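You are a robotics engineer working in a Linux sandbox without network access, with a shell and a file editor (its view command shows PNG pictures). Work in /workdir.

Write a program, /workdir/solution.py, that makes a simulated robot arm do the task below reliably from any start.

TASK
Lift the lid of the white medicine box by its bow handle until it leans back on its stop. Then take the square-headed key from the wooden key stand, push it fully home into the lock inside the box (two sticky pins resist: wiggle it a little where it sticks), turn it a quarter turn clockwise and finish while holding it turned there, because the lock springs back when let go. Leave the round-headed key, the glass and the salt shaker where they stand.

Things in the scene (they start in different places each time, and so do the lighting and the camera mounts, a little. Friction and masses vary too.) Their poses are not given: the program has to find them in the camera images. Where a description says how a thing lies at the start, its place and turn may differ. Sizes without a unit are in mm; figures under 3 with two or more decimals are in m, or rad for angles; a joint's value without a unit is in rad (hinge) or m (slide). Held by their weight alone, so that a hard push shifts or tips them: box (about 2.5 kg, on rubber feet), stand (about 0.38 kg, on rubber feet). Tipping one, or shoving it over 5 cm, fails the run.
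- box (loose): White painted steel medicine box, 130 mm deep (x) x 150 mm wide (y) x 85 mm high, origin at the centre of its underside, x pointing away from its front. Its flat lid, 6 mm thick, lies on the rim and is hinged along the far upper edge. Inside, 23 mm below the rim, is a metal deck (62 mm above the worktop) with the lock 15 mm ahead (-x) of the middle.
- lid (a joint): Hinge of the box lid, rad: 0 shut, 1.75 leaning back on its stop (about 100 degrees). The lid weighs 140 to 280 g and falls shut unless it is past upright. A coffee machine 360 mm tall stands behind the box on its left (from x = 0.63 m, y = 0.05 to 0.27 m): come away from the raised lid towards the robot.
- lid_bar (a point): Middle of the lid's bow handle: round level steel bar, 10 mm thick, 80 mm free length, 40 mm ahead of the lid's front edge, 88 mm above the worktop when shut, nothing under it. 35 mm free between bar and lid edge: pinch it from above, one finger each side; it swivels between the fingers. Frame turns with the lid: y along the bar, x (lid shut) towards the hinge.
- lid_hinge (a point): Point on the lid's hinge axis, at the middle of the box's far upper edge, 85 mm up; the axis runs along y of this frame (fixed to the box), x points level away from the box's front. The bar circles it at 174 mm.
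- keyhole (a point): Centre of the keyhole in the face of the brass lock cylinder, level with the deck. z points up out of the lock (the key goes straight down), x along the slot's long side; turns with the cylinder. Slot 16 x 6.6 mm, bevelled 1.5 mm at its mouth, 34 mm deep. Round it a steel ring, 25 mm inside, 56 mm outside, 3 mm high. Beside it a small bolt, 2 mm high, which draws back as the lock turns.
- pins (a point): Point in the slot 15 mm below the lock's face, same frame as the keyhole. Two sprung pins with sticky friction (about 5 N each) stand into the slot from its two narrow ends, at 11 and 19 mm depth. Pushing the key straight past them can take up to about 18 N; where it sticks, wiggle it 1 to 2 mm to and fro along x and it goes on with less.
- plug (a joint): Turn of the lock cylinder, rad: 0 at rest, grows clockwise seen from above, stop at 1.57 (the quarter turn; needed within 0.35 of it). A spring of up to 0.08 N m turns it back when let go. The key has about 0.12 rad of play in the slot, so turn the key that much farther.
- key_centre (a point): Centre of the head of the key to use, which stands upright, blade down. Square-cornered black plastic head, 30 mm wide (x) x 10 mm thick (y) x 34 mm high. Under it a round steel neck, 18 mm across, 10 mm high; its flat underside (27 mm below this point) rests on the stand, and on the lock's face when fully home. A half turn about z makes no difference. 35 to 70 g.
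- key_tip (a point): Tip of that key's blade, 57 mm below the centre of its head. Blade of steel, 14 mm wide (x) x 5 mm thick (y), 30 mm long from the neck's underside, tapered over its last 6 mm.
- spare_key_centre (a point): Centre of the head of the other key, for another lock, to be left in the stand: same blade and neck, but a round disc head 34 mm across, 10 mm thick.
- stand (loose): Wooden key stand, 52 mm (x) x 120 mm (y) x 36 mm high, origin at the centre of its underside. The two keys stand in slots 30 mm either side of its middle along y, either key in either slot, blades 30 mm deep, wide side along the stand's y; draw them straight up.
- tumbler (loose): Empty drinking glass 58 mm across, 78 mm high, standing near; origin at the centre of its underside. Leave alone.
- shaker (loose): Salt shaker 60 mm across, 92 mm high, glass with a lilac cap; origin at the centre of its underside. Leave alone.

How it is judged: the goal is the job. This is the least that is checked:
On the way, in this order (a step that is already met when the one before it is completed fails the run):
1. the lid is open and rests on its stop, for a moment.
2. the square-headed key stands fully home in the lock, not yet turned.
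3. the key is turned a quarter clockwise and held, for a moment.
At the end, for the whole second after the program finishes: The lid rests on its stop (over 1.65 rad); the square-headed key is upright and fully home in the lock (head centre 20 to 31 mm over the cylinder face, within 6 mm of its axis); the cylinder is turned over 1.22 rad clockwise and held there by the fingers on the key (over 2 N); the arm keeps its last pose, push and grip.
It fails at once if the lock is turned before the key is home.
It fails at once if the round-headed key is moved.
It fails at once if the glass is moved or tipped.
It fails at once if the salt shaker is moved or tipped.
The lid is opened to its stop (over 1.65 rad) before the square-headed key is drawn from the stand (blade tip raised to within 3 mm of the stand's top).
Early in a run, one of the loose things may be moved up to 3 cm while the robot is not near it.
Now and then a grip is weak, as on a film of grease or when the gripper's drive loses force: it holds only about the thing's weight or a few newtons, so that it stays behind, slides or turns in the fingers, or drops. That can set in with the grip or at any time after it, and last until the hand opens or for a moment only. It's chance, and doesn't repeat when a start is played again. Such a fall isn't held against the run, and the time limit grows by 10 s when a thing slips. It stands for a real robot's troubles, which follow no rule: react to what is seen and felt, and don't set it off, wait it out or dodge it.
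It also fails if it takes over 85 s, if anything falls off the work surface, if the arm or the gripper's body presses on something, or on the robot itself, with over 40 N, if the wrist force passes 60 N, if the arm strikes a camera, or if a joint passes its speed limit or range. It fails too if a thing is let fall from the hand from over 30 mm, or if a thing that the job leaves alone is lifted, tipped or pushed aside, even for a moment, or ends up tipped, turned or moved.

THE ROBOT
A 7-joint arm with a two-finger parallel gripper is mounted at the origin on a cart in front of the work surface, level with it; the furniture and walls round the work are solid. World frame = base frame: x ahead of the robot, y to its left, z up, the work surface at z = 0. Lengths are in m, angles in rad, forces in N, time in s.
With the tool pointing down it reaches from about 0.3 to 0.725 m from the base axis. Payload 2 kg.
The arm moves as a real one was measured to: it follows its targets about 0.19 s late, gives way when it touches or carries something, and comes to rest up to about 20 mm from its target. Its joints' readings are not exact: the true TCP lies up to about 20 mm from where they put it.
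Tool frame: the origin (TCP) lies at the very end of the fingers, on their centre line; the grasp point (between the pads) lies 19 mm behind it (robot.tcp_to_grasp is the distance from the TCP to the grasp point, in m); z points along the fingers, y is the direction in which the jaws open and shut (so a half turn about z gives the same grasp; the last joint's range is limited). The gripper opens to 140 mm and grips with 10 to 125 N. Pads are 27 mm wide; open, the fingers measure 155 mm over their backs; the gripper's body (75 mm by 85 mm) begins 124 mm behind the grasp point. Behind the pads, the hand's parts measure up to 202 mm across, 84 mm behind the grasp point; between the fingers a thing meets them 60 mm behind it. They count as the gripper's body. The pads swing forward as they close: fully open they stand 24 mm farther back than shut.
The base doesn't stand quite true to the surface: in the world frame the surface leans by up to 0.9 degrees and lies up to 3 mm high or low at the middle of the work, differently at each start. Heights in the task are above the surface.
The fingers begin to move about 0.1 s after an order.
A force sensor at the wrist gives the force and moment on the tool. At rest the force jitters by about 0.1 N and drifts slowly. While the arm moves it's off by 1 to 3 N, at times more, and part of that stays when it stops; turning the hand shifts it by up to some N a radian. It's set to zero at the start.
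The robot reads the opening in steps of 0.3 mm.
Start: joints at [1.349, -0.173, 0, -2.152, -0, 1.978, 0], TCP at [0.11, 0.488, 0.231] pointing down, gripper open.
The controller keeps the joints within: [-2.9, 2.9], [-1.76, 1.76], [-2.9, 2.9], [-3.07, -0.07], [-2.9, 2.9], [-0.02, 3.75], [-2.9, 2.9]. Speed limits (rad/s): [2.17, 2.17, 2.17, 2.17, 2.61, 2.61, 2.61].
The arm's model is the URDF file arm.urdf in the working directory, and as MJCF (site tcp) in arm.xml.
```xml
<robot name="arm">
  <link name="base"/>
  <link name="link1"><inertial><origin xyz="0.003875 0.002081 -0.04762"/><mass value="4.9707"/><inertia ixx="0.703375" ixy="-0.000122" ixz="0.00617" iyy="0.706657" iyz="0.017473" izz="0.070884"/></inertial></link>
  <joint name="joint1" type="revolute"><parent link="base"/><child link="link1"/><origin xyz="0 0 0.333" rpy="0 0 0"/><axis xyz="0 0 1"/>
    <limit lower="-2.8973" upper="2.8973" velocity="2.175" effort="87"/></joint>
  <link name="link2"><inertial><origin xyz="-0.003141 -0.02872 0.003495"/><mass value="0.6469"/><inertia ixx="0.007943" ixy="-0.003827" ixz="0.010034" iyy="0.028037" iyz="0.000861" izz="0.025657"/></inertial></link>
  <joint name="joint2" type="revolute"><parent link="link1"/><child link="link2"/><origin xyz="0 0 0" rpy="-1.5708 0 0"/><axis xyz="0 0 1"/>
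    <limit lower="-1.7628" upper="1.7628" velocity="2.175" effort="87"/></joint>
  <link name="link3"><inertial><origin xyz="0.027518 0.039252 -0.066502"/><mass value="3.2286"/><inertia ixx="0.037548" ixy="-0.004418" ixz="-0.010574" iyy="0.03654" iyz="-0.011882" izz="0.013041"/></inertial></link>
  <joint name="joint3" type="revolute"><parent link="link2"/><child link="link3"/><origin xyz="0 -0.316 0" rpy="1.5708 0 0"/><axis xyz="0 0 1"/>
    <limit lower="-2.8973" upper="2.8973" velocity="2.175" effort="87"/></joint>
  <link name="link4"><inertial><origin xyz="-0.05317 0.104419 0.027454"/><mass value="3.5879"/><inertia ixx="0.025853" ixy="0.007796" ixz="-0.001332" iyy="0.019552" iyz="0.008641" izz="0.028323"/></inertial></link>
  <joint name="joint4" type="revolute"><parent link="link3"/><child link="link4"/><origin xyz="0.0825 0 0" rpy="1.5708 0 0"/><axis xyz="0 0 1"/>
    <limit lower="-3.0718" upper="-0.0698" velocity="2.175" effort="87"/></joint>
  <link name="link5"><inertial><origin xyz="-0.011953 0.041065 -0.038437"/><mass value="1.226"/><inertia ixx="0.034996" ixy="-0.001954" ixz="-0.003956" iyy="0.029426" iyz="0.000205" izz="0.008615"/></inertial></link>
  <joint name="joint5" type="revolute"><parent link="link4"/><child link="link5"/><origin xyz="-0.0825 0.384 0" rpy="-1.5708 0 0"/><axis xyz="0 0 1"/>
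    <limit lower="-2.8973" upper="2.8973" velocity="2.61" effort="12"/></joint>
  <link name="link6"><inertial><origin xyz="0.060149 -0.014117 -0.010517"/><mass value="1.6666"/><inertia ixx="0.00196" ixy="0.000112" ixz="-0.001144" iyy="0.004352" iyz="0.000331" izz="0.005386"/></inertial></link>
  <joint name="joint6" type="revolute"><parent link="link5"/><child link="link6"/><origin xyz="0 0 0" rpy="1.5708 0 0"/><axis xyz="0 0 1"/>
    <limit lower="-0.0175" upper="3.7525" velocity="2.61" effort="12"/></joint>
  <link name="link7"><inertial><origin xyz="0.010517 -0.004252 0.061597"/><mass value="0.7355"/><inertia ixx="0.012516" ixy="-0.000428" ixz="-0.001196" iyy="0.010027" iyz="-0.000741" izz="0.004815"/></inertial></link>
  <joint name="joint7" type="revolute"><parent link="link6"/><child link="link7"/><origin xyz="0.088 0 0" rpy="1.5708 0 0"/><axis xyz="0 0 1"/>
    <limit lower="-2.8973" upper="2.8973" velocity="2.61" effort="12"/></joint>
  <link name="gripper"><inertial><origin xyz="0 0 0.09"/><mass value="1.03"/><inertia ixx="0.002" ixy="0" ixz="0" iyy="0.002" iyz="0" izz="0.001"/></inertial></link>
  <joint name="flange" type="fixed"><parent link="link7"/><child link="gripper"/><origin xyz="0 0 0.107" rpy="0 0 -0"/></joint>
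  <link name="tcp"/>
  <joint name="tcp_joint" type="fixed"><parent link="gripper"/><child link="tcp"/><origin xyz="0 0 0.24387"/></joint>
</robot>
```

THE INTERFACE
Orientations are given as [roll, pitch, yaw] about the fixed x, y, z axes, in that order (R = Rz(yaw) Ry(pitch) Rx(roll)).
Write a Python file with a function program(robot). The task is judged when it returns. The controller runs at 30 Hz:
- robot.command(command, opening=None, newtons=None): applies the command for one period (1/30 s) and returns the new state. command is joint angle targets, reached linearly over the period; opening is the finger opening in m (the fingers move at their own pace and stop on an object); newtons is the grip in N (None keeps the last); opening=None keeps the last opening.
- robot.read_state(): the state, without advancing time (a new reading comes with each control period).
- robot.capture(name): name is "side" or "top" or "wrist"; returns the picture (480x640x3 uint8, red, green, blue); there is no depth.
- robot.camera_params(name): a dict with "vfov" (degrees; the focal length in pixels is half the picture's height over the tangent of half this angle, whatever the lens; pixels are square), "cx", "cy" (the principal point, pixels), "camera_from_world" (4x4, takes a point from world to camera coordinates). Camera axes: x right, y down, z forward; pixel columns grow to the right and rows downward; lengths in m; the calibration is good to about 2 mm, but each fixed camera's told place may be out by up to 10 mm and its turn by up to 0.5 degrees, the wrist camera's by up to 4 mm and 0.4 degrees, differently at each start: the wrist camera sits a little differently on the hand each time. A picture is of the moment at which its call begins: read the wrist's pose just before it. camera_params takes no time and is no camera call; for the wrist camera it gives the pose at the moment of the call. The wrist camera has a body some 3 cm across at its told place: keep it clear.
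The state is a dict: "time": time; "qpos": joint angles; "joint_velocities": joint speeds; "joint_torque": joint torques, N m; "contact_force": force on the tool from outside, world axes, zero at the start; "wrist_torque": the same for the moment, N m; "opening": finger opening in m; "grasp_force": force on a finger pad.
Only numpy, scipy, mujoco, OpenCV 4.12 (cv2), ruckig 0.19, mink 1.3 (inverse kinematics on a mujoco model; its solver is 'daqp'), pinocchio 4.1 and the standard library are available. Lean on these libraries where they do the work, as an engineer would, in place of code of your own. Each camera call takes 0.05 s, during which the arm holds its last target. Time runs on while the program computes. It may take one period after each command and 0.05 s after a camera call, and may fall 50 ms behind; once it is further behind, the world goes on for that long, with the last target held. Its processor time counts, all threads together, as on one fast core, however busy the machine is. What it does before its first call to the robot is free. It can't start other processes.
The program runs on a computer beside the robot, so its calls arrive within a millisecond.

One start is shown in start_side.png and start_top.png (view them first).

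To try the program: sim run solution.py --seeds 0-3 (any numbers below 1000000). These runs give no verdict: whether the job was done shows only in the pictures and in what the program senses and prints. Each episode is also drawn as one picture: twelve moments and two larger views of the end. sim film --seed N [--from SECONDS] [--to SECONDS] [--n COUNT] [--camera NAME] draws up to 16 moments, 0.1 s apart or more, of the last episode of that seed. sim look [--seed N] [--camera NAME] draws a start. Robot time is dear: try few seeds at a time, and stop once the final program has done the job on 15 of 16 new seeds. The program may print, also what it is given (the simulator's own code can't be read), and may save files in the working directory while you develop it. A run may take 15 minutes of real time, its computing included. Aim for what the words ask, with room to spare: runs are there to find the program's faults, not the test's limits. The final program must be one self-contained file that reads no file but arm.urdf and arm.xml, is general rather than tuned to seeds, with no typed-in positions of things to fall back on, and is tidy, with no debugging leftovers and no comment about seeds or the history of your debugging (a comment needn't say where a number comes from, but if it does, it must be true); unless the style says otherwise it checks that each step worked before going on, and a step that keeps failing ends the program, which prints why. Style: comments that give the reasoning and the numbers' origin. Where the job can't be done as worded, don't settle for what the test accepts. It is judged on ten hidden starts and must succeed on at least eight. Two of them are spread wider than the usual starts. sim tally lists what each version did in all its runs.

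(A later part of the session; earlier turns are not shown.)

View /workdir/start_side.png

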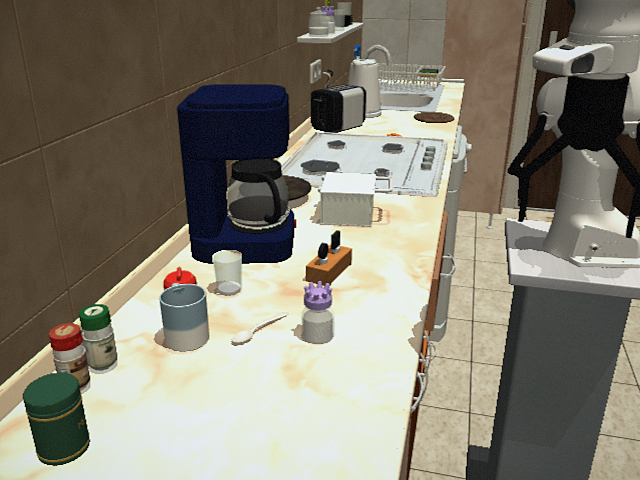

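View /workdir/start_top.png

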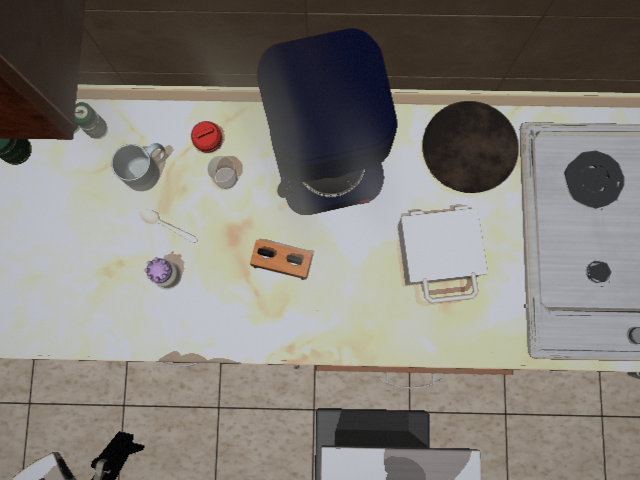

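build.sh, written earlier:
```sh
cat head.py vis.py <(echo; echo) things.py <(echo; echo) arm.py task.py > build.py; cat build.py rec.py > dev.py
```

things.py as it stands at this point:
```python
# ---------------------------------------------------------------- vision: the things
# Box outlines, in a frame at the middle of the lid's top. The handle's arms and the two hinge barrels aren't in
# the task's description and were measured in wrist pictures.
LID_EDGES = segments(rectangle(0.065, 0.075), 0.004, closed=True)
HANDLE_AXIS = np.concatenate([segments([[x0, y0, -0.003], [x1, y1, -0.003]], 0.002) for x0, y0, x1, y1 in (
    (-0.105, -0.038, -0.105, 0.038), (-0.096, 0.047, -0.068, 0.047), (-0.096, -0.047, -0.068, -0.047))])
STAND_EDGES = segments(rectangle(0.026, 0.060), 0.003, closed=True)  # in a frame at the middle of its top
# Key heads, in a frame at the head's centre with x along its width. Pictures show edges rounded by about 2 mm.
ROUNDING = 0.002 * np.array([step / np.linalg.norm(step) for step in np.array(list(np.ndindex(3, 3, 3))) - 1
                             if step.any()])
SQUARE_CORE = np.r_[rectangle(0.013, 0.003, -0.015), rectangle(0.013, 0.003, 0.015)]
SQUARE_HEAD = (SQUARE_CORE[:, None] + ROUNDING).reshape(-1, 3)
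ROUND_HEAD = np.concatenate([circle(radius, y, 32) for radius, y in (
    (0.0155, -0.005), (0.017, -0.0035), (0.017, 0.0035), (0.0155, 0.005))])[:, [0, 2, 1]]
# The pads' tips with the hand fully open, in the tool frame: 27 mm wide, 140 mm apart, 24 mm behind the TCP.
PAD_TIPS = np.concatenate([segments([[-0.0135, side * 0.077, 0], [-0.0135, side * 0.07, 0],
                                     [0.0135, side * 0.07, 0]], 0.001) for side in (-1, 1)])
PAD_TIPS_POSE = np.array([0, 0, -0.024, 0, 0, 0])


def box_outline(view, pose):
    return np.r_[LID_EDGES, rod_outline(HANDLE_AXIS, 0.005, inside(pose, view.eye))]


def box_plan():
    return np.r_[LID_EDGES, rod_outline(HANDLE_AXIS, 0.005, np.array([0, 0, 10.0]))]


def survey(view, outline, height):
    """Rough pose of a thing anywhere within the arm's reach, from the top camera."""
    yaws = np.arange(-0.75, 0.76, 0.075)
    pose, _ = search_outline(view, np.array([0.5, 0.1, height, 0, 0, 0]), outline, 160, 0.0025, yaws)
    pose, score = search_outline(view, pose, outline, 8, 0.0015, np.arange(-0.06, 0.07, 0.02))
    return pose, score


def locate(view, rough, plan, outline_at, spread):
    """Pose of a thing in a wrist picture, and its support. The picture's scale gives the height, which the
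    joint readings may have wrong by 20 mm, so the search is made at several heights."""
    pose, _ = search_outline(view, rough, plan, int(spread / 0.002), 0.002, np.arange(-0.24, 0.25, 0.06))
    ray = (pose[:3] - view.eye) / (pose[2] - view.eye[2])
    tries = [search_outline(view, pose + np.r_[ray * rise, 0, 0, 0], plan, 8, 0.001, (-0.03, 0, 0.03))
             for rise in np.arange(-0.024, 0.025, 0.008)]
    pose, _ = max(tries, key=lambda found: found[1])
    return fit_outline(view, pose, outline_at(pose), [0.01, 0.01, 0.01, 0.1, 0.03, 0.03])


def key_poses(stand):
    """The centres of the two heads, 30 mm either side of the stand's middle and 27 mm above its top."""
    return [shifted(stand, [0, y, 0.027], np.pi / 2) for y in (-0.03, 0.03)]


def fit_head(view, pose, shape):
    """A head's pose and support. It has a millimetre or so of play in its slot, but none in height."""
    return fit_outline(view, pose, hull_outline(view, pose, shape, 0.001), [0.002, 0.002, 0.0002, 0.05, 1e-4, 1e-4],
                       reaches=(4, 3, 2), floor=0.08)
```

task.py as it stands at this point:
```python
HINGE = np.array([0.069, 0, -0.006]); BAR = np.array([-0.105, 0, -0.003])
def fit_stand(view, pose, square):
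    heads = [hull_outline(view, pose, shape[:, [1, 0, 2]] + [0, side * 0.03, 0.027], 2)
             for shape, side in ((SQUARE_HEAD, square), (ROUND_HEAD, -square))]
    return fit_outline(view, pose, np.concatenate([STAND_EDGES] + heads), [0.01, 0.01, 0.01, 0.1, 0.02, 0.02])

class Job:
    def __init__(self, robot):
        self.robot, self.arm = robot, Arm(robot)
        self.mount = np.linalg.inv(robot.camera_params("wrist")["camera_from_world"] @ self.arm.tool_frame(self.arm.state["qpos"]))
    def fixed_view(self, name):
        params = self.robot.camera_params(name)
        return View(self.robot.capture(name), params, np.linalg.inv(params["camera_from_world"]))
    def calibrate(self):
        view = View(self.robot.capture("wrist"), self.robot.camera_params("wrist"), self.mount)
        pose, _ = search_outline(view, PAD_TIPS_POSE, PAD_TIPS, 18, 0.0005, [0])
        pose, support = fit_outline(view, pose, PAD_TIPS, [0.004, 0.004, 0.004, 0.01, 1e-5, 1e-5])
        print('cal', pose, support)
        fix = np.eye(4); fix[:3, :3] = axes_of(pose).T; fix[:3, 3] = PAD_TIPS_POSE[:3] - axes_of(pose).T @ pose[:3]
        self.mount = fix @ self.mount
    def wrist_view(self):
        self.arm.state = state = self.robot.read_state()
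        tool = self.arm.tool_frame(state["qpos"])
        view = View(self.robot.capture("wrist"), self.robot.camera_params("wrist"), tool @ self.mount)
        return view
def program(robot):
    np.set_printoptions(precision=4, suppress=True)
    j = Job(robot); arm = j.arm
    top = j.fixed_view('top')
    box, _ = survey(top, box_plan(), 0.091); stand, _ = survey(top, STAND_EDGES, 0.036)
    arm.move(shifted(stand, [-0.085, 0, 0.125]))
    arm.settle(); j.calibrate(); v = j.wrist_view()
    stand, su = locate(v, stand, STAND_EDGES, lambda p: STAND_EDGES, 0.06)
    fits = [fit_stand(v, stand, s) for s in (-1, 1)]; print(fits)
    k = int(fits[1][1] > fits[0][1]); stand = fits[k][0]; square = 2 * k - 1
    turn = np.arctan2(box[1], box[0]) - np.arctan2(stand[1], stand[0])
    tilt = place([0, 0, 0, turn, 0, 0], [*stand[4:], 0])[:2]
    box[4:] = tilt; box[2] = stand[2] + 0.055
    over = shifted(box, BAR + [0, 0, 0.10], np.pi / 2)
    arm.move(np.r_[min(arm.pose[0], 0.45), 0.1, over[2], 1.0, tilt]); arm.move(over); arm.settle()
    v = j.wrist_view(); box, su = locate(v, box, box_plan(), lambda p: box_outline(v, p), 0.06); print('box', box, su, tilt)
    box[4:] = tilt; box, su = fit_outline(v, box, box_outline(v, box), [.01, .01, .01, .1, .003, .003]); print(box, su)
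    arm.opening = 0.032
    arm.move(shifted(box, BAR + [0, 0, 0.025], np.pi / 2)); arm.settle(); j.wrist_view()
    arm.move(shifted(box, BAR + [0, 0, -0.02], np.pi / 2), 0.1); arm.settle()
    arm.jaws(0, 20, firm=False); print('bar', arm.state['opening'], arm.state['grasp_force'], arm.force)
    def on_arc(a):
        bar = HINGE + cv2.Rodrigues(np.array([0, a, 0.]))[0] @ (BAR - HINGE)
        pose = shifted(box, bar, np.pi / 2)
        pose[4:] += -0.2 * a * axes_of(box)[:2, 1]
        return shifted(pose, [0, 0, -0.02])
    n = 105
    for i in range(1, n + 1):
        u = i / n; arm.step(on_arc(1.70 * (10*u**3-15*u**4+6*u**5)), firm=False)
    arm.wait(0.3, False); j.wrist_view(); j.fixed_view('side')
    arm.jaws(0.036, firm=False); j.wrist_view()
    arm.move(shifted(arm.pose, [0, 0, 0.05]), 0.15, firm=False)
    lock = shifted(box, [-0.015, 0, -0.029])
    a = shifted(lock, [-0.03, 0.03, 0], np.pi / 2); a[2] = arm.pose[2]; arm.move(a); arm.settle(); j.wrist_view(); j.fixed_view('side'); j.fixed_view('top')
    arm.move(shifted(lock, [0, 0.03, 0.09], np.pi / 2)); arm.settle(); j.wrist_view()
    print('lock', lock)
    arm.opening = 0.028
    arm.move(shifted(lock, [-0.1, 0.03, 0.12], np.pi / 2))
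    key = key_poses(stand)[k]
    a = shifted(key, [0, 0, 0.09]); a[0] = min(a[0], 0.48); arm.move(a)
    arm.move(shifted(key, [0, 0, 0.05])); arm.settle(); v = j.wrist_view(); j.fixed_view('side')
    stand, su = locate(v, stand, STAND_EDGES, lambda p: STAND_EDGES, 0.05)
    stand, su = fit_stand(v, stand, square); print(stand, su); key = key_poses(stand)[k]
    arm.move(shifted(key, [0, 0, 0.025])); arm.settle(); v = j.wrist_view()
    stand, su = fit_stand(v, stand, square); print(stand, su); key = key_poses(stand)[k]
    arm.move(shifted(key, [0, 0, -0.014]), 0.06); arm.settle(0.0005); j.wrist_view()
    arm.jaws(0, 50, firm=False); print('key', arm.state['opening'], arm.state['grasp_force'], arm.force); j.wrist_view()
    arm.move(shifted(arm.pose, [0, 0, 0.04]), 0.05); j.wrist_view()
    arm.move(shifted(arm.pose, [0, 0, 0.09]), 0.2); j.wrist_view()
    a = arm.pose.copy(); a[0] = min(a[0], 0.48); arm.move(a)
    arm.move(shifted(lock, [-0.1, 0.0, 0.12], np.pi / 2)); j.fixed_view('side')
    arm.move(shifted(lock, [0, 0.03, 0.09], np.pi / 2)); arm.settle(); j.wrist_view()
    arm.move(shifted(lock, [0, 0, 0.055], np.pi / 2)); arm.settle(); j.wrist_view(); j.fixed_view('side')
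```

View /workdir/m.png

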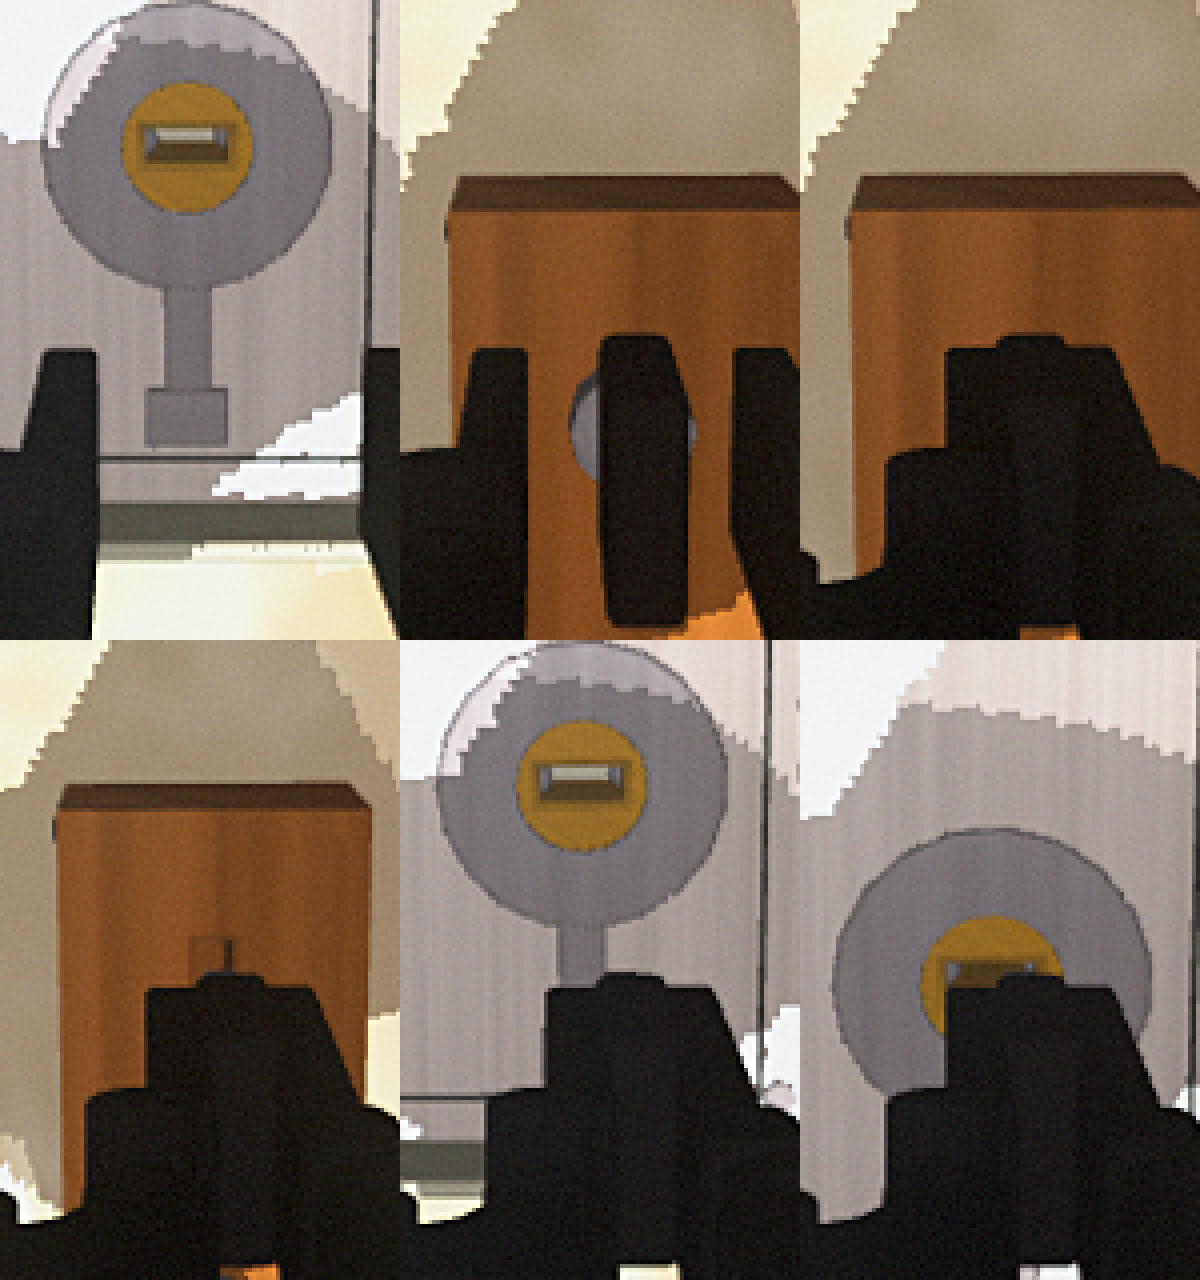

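```bash
cd /workdir; cat >> things.py <<'E'


def fit_stand(view, pose, square_side):
    """The stand with its keys, the square head on that side (-1 or 1). The heads, standing 44 mm proud, show the
    worktop's tilt to about 0.005 rad. Returns the pose and the support of the heads' outlines."""
    heads = np.concatenate([hull_outline(view, pose, shape[:, [1, 0, 2]] + [0, side * 0.03, 0.027], 2)
                            for shape, side in ((SQUARE_HEAD, square_side), (ROUND_HEAD, -square_side))])
    pose, _ = fit_outline(view, pose, np.r_[STAND_EDGES, heads], [0.01, 0.01, 0.01, 0.1, 0.02, 0.02])
    return pose, fit_outline(view, pose, heads, [1e-5] * 6, reaches=(2,))[1]


def lock_outline(view, pose):
    """The steel ring's outside, the brass seen inside it, and the slot's mouth, in the keyhole's frame."""
    inner = circle(0.0125, 0, 48)
    facing_away = (inner[:, :2] * (inside(pose, view.eye)[:2] - inner[:, :2])).sum(1) > 0
    inner[facing_away, 2] = 0.003  # there the ring's upper edge hides its foot
    return np.r_[hull_outline(view, pose, np.r_[circle(0.028, 0, 48), circle(0.028, 0.003, 48)], 4),
                 np.c_[inner, np.cross([0, 0, 80.0], inner)],
                 segments(rectangle(0.0095, 0.0048), 0.002, closed=True)]


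def find_brass(view, lock):
    """The lock moved onto the brass disc, the one coloured thing on the grey deck; None if it isn't in sight."""
    half, cell = 30, 0.001
    red, _, blue = np.moveaxis(view.sample(view.colour, view.plan(lock, half, cell)), 2, 0)
    warmth = (red - blue) / (red + blue)
    template = np.full((35, 35), -1, np.float32)
    cv2.circle(template, (17, 17), 12, 1, -1)
    _, match, _, (column, row) = cv2.minMaxLoc(cv2.matchTemplate(warmth, template, cv2.TM_CCOEFF_NORMED))
    return shifted(lock, [(row + 17 - half) * cell, (column + 17 - half) * cell, 0]) if match > 0.5 else None


def on_lid(points, angle):
    """Where points of the shut lid are, in the box's frame, with the lid raised by angle."""
    return HINGE + (points - HINGE) @ cv2.Rodrigues(np.array([0, angle, 0.0]))[0].T


def raised_lid_angle(view, box):
    """The angle near upright at which the handle's outline meets the strongest edges."""
    def strength(angle):
        points = on_lid(HANDLE_AXIS[:, :3], angle)
        axis = np.c_[points, on_lid(HANDLE_AXIS[:, :3] + HANDLE_AXIS[:, 3:], angle) - points]
        profiles = edge_profiles(view, box, rod_outline(axis, 0.005, inside(box, view.eye)), 1)[3]
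        return np.minimum(profiles.max(1), 0.3).mean()

    return max(np.arange(1.45, 1.9, 0.005), key=strength)
E
cat > t3.py <<'E'
import pickle,sys
exec(open('build.py').read())
exec('def draw'+open('t1.py').read().split('def draw')[1].split('def fing')[0])
np.set_printoptions(precision=4,suppress=True,linewidth=200)
log,shots,views=pickle.load(open('data/run_42846.pkl','rb')); V={k:View(shots[k][3],shots[k][2],T) for k,T in views}
box=np.array([ 0.5864,-0.1517,0.1093,-0.188,-0.0129,-0.0257]); lock=shifted(box,[-.015,0,-.029]); ims=[]
for k in (5,7,8,11,20,21):
    v=V[k]; p=find_brass(v,lock); print(k,p,raised_lid_angle(v,box))
    p,su=fit_outline(v,p,lock_outline(v,p),[.003,.003,.003,.02,.001,.001],reaches=(3,2,2)); print('   ',p,su)
    ims.append(draw(v,p,lock_outline(v,p),v.project(p[:3]),48,5))
cv2.imwrite('m.png',np.vstack([np.hstack(ims[:3]),np.hstack(ims[3:])]))
E
bash build.sh; python t3.py
```

View /workdir/m.png

```text
5 [ 0.5787 -0.1484  0.08   -0.188  -0.0129 -0.0257] 1.684999999999995
    [ 0.5779 -0.1462  0.0678 -0.1877 -0.0129 -0.0257] 0.8421052631578947
7 [ 0.5787 -0.1484  0.08   -0.188  -0.0129 -0.0257] 1.7499999999999936
    [ 0.5779 -0.1461  0.068  -0.1873 -0.0129 -0.0257] 0.8571428571428571
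8 [ 0.5781 -0.1514  0.0801 -0.188  -0.0129 -0.0257] 1.7549999999999935
    [ 0.5789 -0.151   0.0711 -0.1875 -0.0129 -0.0257] 0.75
11 [ 0.5765 -0.149   0.08   -0.188  -0.0129 -0.0257] 1.5599999999999976
    [ 0.5767 -0.148   0.0692 -0.1881 -0.0129 -0.0257] 0.8333333333333334
20 [ 0.5765 -0.149   0.08   -0.188  -0.0129 -0.0257] 1.5599999999999976
    [ 0.5768 -0.1481  0.0695 -0.1873 -0.0129 -0.0257] 0.8188405797101449
21 [ 0.5762 -0.151   0.08   -0.188  -0.0129 -0.0257] 1.4649999999999996
    [ 0.5764 -0.1474  0.0676 -0.1916 -0.0129 -0.0257] 0.7482517482517482
```

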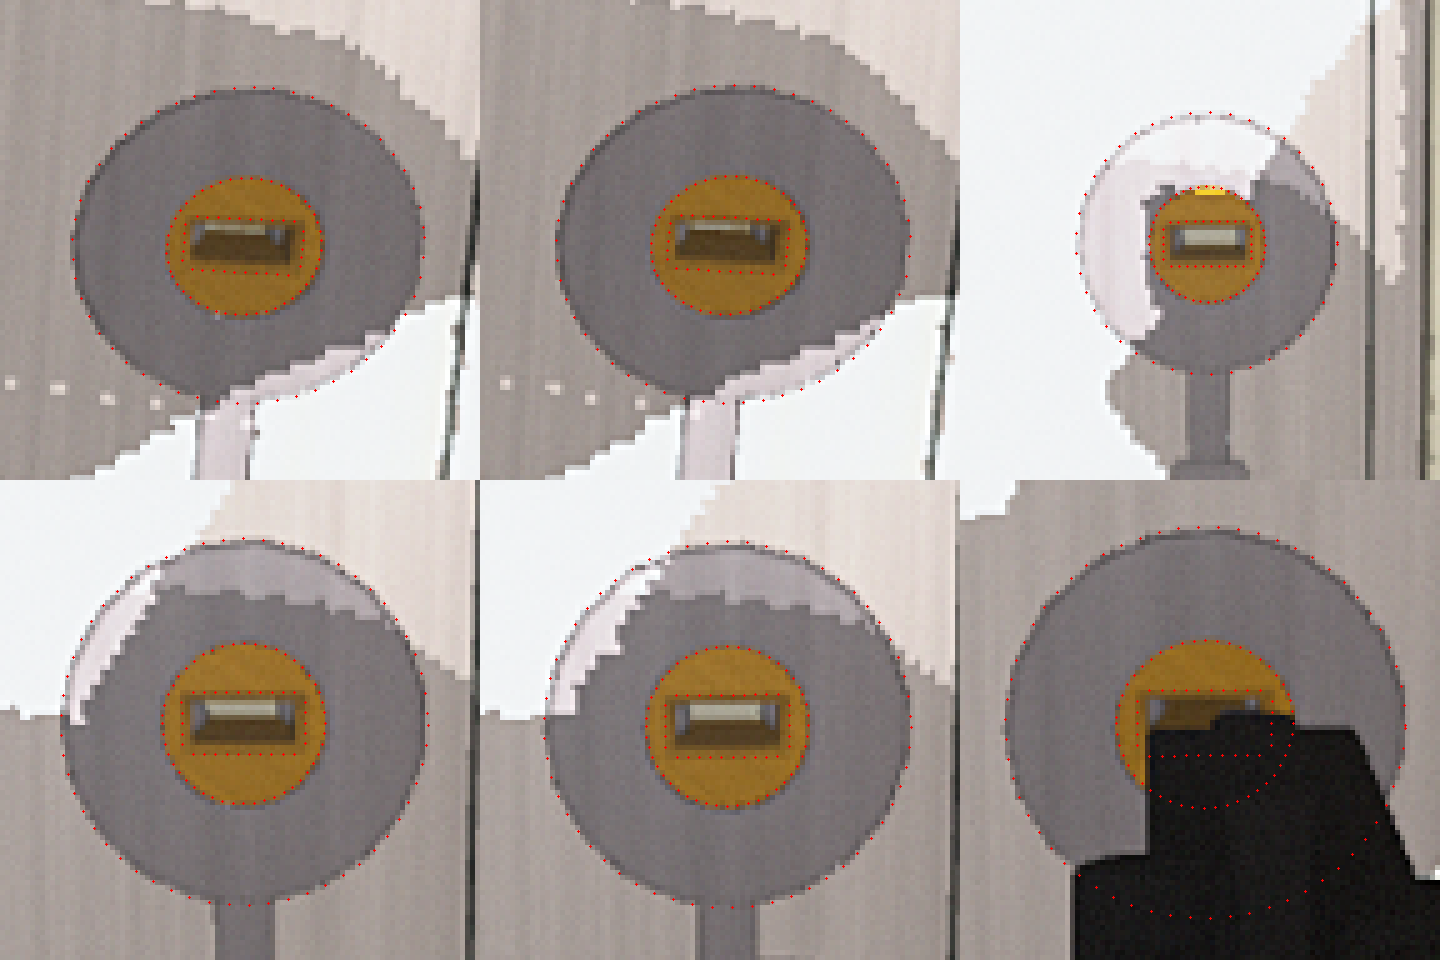

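```bash
cd /workdir; python - <<'E'
s=open('things.py').read()
s=s.replace("STAND_EDGES = ","BAR = np.array([-0.105, 0, -0.003])\nHINGE = np.array([0.069, 0, -0.006])  # 174 mm from the bar\nKEYHOLE = np.array([-0.015, 0, -0.029])\nSTAND_EDGES = ",1)
a=s.index('def fit_head'); b=s.index('def fit_stand'); s=s[:a]+s[b:]
open('things.py','w').write(s)
s=open('task.py').read()
s=s[s.index('class Job'):]
s=s.replace("        return view\n","""        tip = 0.024 * (state["opening"] / 0.14) ** 3
        pads = [[-0.0165, y * (state["opening"] / 2 - 0.001), -tip] for y in (-1, 1)]
        (left, row), (right, _) = np.int32(sorted(view.project(pads @ tool[:3, :3].T + tool[:3, 3]).tolist()))
        view.hidden[row:] = 1
        if state["opening"] > 0.02:
            view.hidden[row:row + 130, left + 2:right - 6] = 0
        return view
""")
s=s[:s.index("    arm.move(shifted(lock, [0, 0.03, 0.09], np.pi / 2)); arm.settle(); j.wrist_view()\n    print")]+'''
    arm.opening = 0.028
    key = key_poses(stand)[k]
    a = shifted(key, [0, 0, 0.09]); a[0] = min(a[0], 0.48); arm.move(np.r_[a[0],arm.pose[1:]]); arm.move(a)
    arm.move(shifted(key, [0, 0, 0.05])); arm.settle(); v = j.wrist_view(); j.fixed_view('side')
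    stand, su = locate(v, stand, STAND_EDGES, lambda p: STAND_EDGES, 0.05)
    stand, su = fit_stand(v, stand, square); print(stand, su); key = key_poses(stand)[k]
    arm.move(shifted(key, [0, 0, 0.025])); arm.settle(); v = j.wrist_view()
    stand, su = fit_stand(v, stand, square); print(stand, su); key = key_poses(stand)[k]
    arm.move(shifted(key, [0, 0, -0.014]), 0.06); arm.settle(0.0005); j.wrist_view()
    arm.jaws(0, 50, firm=False); print('key', arm.state['opening'], arm.state['grasp_force'], arm.force); j.wrist_view()
    grip = inside(arm.measured(), key[:3]) * [1, 0, 1]; print('grip', grip)
    arm.move(shifted(arm.pose, [0, 0, 0.04]), 0.05); j.wrist_view()
    arm.move(shifted(arm.pose, [0, 0, 0.06]), 0.2)
    a = arm.pose.copy(); a[0] = min(a[0], 0.48); arm.move(a)
    lock[4:] = place([0, 0, 0, turn, 0, 0], [*stand[4:], 0])[:2]
    tip = grip - [0, 0, 0.057]
    arm.move(shifted(lock, [-0.08, 0.0, 0.05] - tip)); j.fixed_view('side')
    for off in ([0.015, 0, 0.045], [0, 0, 0.02], [0, 0, 0.01]):
        arm.move(shifted(lock, off - tip)); arm.settle(); v = j.wrist_view()
        if off[0]: lock = find_brass(v, lock)
        lock, su = fit_outline(v, lock, lock_outline(v, lock), [.003, .003, .01, .01, .0001, .0001], reaches=(3, 2, 2)); print('lock', lock, su)
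    j.fixed_view('side')
    arm.move(shifted(lock, [0, 0, 0.004] - tip), 0.05); arm.settle(0.0005)
    up = axes_of(lock)[:, 2]; zero = arm.force.copy(); aim, push, sway, hist = -0.004, 0.0, 0.0, []
    for i in range(240):
        depth = -inside(lock, place(arm.measured(), tip))[2]; felt = (arm.force - zero) @ up; hist.append(depth)
        stuck = aim > depth + 0.004
        aim = min(aim + 0.02 * DT, depth + 0.005)
        push = np.clip(push + (15 if stuck and felt < 24 else -15) * DT, 0, 26)
        sway = np.clip(sway + (0.005 if felt > 4 else -0.005) * DT, 0, 0.0015)
        arm.step(shifted(lock, [sway * np.sin(2 * np.pi * 2.5 * i * DT), 0, -aim] - tip), False, -push * up)
        if i % 3 == 0: print('%.2f d %.1f push %.1f' % (arm.state['time'], depth * 1e3, push), (arm.force - zero).round(1), inside(lock, place(arm.measured(), tip))[:2] * 1e3)
        if felt > 22 and depth - hist[-12] < 0.0005: break
    home = shifted(lock, [0, 0, -depth - 0.001])
    for i in range(12): arm.step(shifted(home, -tip), False, -(push + (5 - push) * (i + 1) / 12) * up)
    j.wrist_view()
    for p in arm.line(shifted(home, -tip, -1.75), 0.1, 0.8):
        arm.step(shifted(np.r_[home[:3], p[3], home[4:]], -tip), False, -5 * up)
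        tz = arm.state['wrist_torque'][2]; print('%.3f %.2f' % (lock[3] - arm.measured()[3], tz), end=' | ')
        if abs(tz) > 0.5: break
    for i in range(15): arm.step(arm.pose, False, -5 * up)
    print(lock[3] - arm.measured()[3], arm.state); j.wrist_view()
'''
open('task.py','w').write(s)
E
bash build.sh; sim run dev.py --seeds 0,6
```

```text
seed 0: ran (38.87 s, 0.5 s of it while the program computed)
  peaks (forces smoothed over 0.04 s; joint_speed as a share of its limit): {'wrist_N': 30.47, 'joint_speed': 0.62}
  printed:
    id 74918
    cal [ 0.0032 -0.0027 -0.025  -0.005  -0.      0.    ] 1.0
    [(array([ 0.5662,  0.2981,  0.0494,  0.1688,  0.0271, -0.0403]), np.float64(0.45038167938931295)), (array([ 0.5663,  0.2983,  0.0493,  0.1634,  0.0085, -0.0368]), np.float64(0.9538461538461539))]
    box [ 0.5926 -0.1241  0.1071 -0.2128  0.0012 -0.0267] 0.9098360655737705 [-0.0154 -0.0344]
    [ 0.5925 -0.1241  0.1069 -0.213   0.0017 -0.0312] 0.9139344262295082
    bar 0.008372000000000001 21.4316725730896 [-1.0295 -0.8213  0.8505]
    [ 0.5651  0.3001  0.0474  0.165   0.0127 -0.032 ] 0.9852941176470589
    [ 0.5643  0.3002  0.0471  0.1654  0.019  -0.032 ] 0.9934640522875817
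    key 0.00805 49.81815755367279 [-2.443  -0.0098  0.8295]
    grip [-0.0001  0.      0.0138]
    lock [ 0.5834 -0.1217  0.0659 -0.213  -0.0042 -0.0369] 0.8264462809917356
    lock [ 0.583  -0.1209  0.066  -0.212  -0.0042 -0.0369] 0.8955223880597015
    lock [ 0.5828 -0.1206  0.0661 -0.2118 -0.0042 -0.0369] 0.9016393442622951
    30.58 d -3.8 push 0.0 [ 0.6  0.1 -0.4] [-0.0765 -0.0851]
    30.68 d -3.8 push 0.0 [-0.4  0.3  0.8] [-0.2427 -0.0746]
    30.78 d -1.6 push 0.0 [-0.1  1.2  0.2] [-1.1298 -0.0935]
    30.88 d 0.7 push 0.0 [-0.1  0.4  0.3] [-1.2002 -0.1066]
    30.98 d 2.8 push 0.0 [0.  0.3 0.4] [-0.9868 -0.1043]
    31.08 d 4.7 push 0.0 [0.1 0.3 0.2] [-0.6306 -0.1226]
    31.18 d 6.6 push 0.0 [-0.1  0.5  0.3] [-0.3392 -0.1566]
    31.28 d 8.4 push 0.0 [-0.1  1.2 -0.2] [-0.3859 -0.1381]
    31.38 d 10.4 push 0.0 [-1.4  0.8  1.8] [-0.7085 -0.1823]
    31.48 d 11.5 push 0.0 [-1.6  0.7  2.2] [-1.4136 -0.1717]
    31.58 d 12.5 push 0.0 [-1.6  0.7  1.1] [-2.1639 -0.1902]
    31.68 d 14.4 push 0.0 [-1.1  1.   1.5] [-2.5443 -0.1903]
    31.78 d 16.6 push 0.0 [-0.9  1.1  1.3] [-2.6146 -0.2293]
    31.88 d 18.6 push 0.0 [-1.8  0.8  3.9] [-2.49   -0.2277]
    31.98 d 18.9 push 1.0 [-1.9  0.7  4.5] [-2.4662 -0.1987]
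    32.08 d 18.9 push 2.5 [-1.3  0.6  3.9] [-2.5145 -0.2193]
    32.18 d 19.2 push 4.0 [-1.5  0.3  6.1] [-2.3755 -0.2434]
    32.28 d 20.0 push 5.5 [-1.1  0.3  6. ] [-1.9358 -0.2462]
    32.38 d 21.9 push 7.0 [-0.   0.1  4.2] [-1.2216 -0.2429]
    32.48 d 26.3 push 5.5 [-3.7  2.4 24.5] [-1.3287 -0.2797]
    32.58 d 27.4 push 4.0 [-2.2  1.4 10.2] [-1.198  -0.2835]
    32.68 d 27.3 push 3.5 [-5.5  1.5 11.1] [-0.6292 -0.2857]
    32.78 d 27.3 push 5.0 [-4.5  1.4  8.9] [-0.6433 -0.2767]
    32.88 d 27.3 push 6.5 [-0.4  0.7  8.3] [-1.1761 -0.3095]
    32.98 d 27.4 push 8.0 [-1.7  1.3 10.9] [-1.1205 -0.2949]
    33.08 d 27.5 push 9.5 [-2.7  1.3 12.5] [-1.1218 -0.3168]
    33.18 d 27.5 push 11.0 [-1.8  1.2 13.1] [-1.3336 -0.2463]
    33.28 d 27.6 push 12.5 [-1.   1.2 14.9] [-1.4567 -0.2512]
    33.38 d 27.7 push 14.0 [-1.7  1.5 16.5] [-1.4008 -0.2843]
    33.48 d 27.7 push 15.5 [-2.9  1.8 18.8] [-1.3534 -0.2713]
    33.58 d 27.8 push 17.0 [-3.1  1.3 19.9] [-1.4566 -0.2427]
    33.68 d 27.9 push 18.5 [-0.8  1.1 20.2] [-1.6433 -0.2967]
    33.78 d 28.0 push 20.0 [-2.   1.4 22.6] [-1.6159 -0.3026]
    0.000 -0.03 | 0.000 -0.02 | 0.000 -0.02 | 0.001 -0.02 | 0.002 -0.01 | 0.004 -0.00 | 0.008 0.00 | 0.013 0.00 | 0.021 0.02 | 0.032 0.01 | 0.046 0.01 | 0.063 0.02 | 0.082 0.02 | 0.104 0.01 | 0.128 0.01 | 0.154 0.01 | 0.181 0.01 | 0.208 0.00 | 0.235 0.01 | 0.262 0.00 | 0.289 0.01 | 0.316 0.02 | 0.343 0.01 | 0.370 0.02 | 0.397 0.01 | 0.423 0.01 | 0.450 0.01 | 0.477 0.02 | 0.503 0.01 | 0.530 0.02 | 0.557 0.01 | 0.583 0.02 | 0.610 0.02 | 0.636 0.02 | 0.663 0.02 | 0.690 0.02 | 0.716 0.02 | 0.743 0.02 | 0.770 0.03 | 0.796 0.02 | 0.823 0.03 | 0.849 0.03 | 0.876 0.03 | 0.903 0.03 | 0.929 0.03 | 0.956 0.03 | 0.982 0.03 | 1.009 0.03 | 1.036 0.04 | 1.062 0.04 | 1.089 0.03 | 1.116 0.03 | 1.142 0.04 | 1.169 0.03 | 1.196 0.04 | 1.222 0.04 | 1.249 0.04 | 1.275 0.05 | 1.302 0.05 | 1.329 0.05 | 1.355 0.05 | 1.382 0.05 | 1.409 0.04 | 1.435 0.06 | 1.462 0.06 | 1.488 0.05 | 1.515 0.06 | 1.542 0.06 | 1.568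 0.05 | 1.594 0.06 | 1.620 0.04 | 1.644 0.05 | 1.667 0.06 | 1.687 0.05 | 1.705 0.05 | 1.719 0.07 | 1.731 0.09 | 1.739 0.12 | 1.745 0.14 | 1.748 0.15 | 1.749 0.15 | 1.750 0.17 | 1.749644811179562 {'time': 37.4667, 'qpos': array([-0.2059,  0.2298, -0.    , -2.0626,  0.0046,  2.321 ,  1.7524]), 'joint_velocities': array([ 0.0009, -0.0014, -0.0023,  0.0015,  0.0008,  0.0028,  0.0031]), 'joint_torque': array([ -0.4905, -35.7701,   0.2429,  20.3202,   0.4797,   3.0289,   0.205 ]), 'contact_force': array([-6.5995, -4.3179, 10.9229]), 'wrist_torque': array([0.1015, 2.1113, 0.1599]), 'grasp_force': 50.93385457992554, 'opening': 0.00805}
seed 6: ran (38.63 s, 0.42 s of it while the program computed)
  peaks (forces smoothed over 0.04 s; joint_speed as a share of its limit): {'wrist_N': 29.8, 'joint_speed': 0.62}
  printed:
    id 57813
    cal [ 0.0015 -0.0029 -0.0269 -0.0034 -0.      0.    ] 1.0
    [(array([ 0.5563,  0.2531,  0.0481, -0.1595, -0.0014, -0.0226]), np.float64(0.5426356589147286)), (array([ 0.5564,  0.253 ,  0.0479, -0.1555,  0.0038, -0.0237]), np.float64(1.0))]
    box [ 0.5837 -0.1168  0.106  -0.0725 -0.0155 -0.0344] 0.8516949152542372 [-0.0105 -0.0216]
    [ 0.5835 -0.1168  0.1071 -0.0723 -0.0108 -0.0223] 0.8728813559322034
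    bar 0.008372000000000001 21.72725647687912 [-1.6006 -0.4887  0.6886]
    [ 0.5555  0.2539  0.0458 -0.1538  0.007  -0.0194] 0.9782608695652174
    [ 0.5547  0.254   0.0455 -0.1532  0.012  -0.0191] 1.0
    key 0.00805 50.27494490146637 [-0.3971 -0.1075 -0.5981]
    grip [-0.0001  0.      0.014 ]
    lock [ 0.5738 -0.1148  0.0702 -0.0724 -0.0012 -0.0225] 0.7916666666666666
    lock [ 0.5736 -0.1141  0.0683 -0.0714 -0.0012 -0.0225] 0.8636363636363636
    lock [ 0.5735 -0.1138  0.0672 -0.0697 -0.0012 -0.0225] 0.9016393442622951
    30.43 d -3.9 push 0.0 [ 0.7 -0.   0.2] [ 0.3146 -0.1334]
    30.52 d -3.8 push 0.0 [-0.3 -0.4  0.5] [ 0.1455 -0.1162]
    30.62 d -1.9 push 0.0 [-0.   0.1 -0.6] [-0.0068 -0.1484]
    30.73 d 0.5 push 0.0 [ 0.5  0.8 -1. ] [ 0.2453 -0.1403]
    30.82 d 2.6 push 0.0 [ 0.2  0.2 -0.4] [ 0.5041 -0.2212]
    30.93 d 4.7 push 0.0 [ 0.2 -0.2  0.2] [ 0.0683 -0.1383]
    31.02 d 6.6 push 0.0 [-0.1  0.4  0.1] [ 0.0247 -0.157 ]
    31.12 d 8.5 push 0.0 [-0.4  0.  -0.6] [-0.0186 -0.1505]
    31.23 d 10.5 push 0.0 [-1.5 -0.   1.7] [-0.3474 -0.1041]
    31.32 d 11.6 push 0.0 [-1.3  0.3  1.7] [-1.1297 -0.024 ]
    31.43 d 12.6 push 0.0 [-1.3  0.3  0.8] [-1.8233  0.0503]
    31.52 d 14.6 push 0.0 [-1.9 -0.5  1. ] [-2.1882  0.102 ]
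    31.62 d 16.9 push 0.0 [-1.9  0.   1. ] [-2.2371  0.0768]
    31.73 d 18.8 push 0.0 [-1.8  0.5  3.2] [-2.0754  0.0368]
    31.82 d 19.0 push 1.0 [-2.1  0.4  4.4] [-2.0627  0.0448]
    31.93 d 19.1 push 2.5 [-2.1  0.8  4.6] [-2.0016  0.0537]
    32.02 d 19.4 push 4.0 [-1.1  0.4  4.8] [-1.996   0.0072]
    32.12 d 20.0 push 5.5 [-1.   0.6  6.3] [-1.7123  0.0083]
    32.23 d 21.5 push 7.0 [0.4 0.2 4.8] [-0.9219  0.0077]
    32.33 d 25.1 push 6.5 [ 1.9 -0.7  4.1] [-1.194   0.0411]
    32.42 d 27.4 push 5.0 [-1.9  0.6 11.5] [-0.818   0.0455]
    32.52 d 27.4 push 4.5 [-5.4  1.2 12.7] [-0.1346  0.007 ]
    32.62 d 27.4 push 6.0 [-4.6  1.1 10. ] [-0.1408  0.0209]
    32.73 d 27.4 push 7.5 [-0.1  0.2  8.9] [-0.7886  0.0905]
    32.83 d 27.5 push 9.0 [-0.7  0.6 11. ] [-0.7925  0.1352]
    32.92 d 27.6 push 10.5 [-2.4  0.9 13.1] [-0.7619  0.0829]
    33.02 d 27.6 push 12.0 [-1.9  0.1 13.7] [-0.9545  0.1701]
    33.12 d 27.7 push 13.5 [-0.5  0.2 15.5] [-1.0851  0.121 ]
    33.23 d 27.7 push 15.0 [-1.5  0.7 17.3] [-1.0487  0.1086]
    33.33 d 27.8 push 16.5 [-3.   0.2 19.8] [-1.0061  0.1825]
    33.42 d 27.9 push 18.0 [-2.3 -0.1 20.4] [-1.1536  0.1539]
    33.52 d 28.0 push 19.5 [-0.4  0.3 21.9] [-1.3146  0.1358]
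    -0.001 0.09 | -0.000 0.09 | -0.000 0.09 | -0.000 0.09 | -0.000 0.09 | 0.002 0.11 | 0.005 0.11 | 0.010 0.11 | 0.018 0.11 | 0.029 0.11 | 0.042 0.12 | 0.059 0.12 | 0.078 0.12 | 0.100 0.13 | 0.124 0.12 | 0.150 0.11 | 0.176 0.13 | 0.204 0.12 | 0.231 0.11 | 0.258 0.12 | 0.285 0.12 | 0.312 0.14 | 0.339 0.12 | 0.366 0.13 | 0.392 0.14 | 0.419 0.13 | 0.446 0.14 | 0.472 0.16 | 0.499 0.15 | 0.526 0.15 | 0.552 0.15 | 0.579 0.16 | 0.606 0.16 | 0.632 0.16 | 0.659 0.16 | 0.686 0.17 | 0.712 0.18 | 0.739 0.17 | 0.765 0.17 | 0.792 0.17 | 0.819 0.18 | 0.845 0.19 | 0.872 0.19 | 0.899 0.19 | 0.925 0.20 | 0.952 0.19 | 0.978 0.21 | 1.005 0.21 | 1.032 0.20 | 1.058 0.21 | 1.085 0.21 | 1.112 0.21 | 1.138 0.22 | 1.165 0.21 | 1.191 0.20 | 1.218 0.22 | 1.245 0.21 | 1.271 0.22 | 1.298 0.22 | 1.325 0.23 | 1.351 0.22 | 1.378 0.22 | 1.405 0.23 | 1.431 0.23 | 1.458 0.22 | 1.484 0.24 | 1.511 0.24 | 1.538 0.24 | 1.564 0.23 | 1.591 0.23 | 1.616 0.22 | 1.640 0.22 | 1.663 0.22 | 1.683 0.21 | 1.701 0.22 | 1.715 0.23 | 1.727 0.25 | 1.736 0.27 | 1.741 0.30 | 1.744 0.30 | 1.746 0.31 | 1.746 0.32 | 1.745932392285863 {'time': 37.275, 'qpos': array([-0.1975,  0.2118, -0.0006, -2.0825,  0.0043,  2.3112,  1.6146]), 'joint_velocities': array([-0.0029, -0.0037,  0.0036, -0.0006, -0.0015, -0.001 , -0.0001]), 'joint_torque': array([ -0.0232, -34.8776,   0.94  ,  20.5497,   0.5476,   3.0058,   0.363 ]), 'contact_force': array([-6.8705, -3.0161, 11.0202]), 'wrist_torque': array([-0.0903,  2.2834,  0.3126]), 'grasp_force': 51.51110887527466, 'opening': 0.00805}
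seed 0 drawn, picture: /workdir/pics/film_17_0.png
seed 6 drawn, picture: /workdir/pics/film_17_6.png
2 run
```

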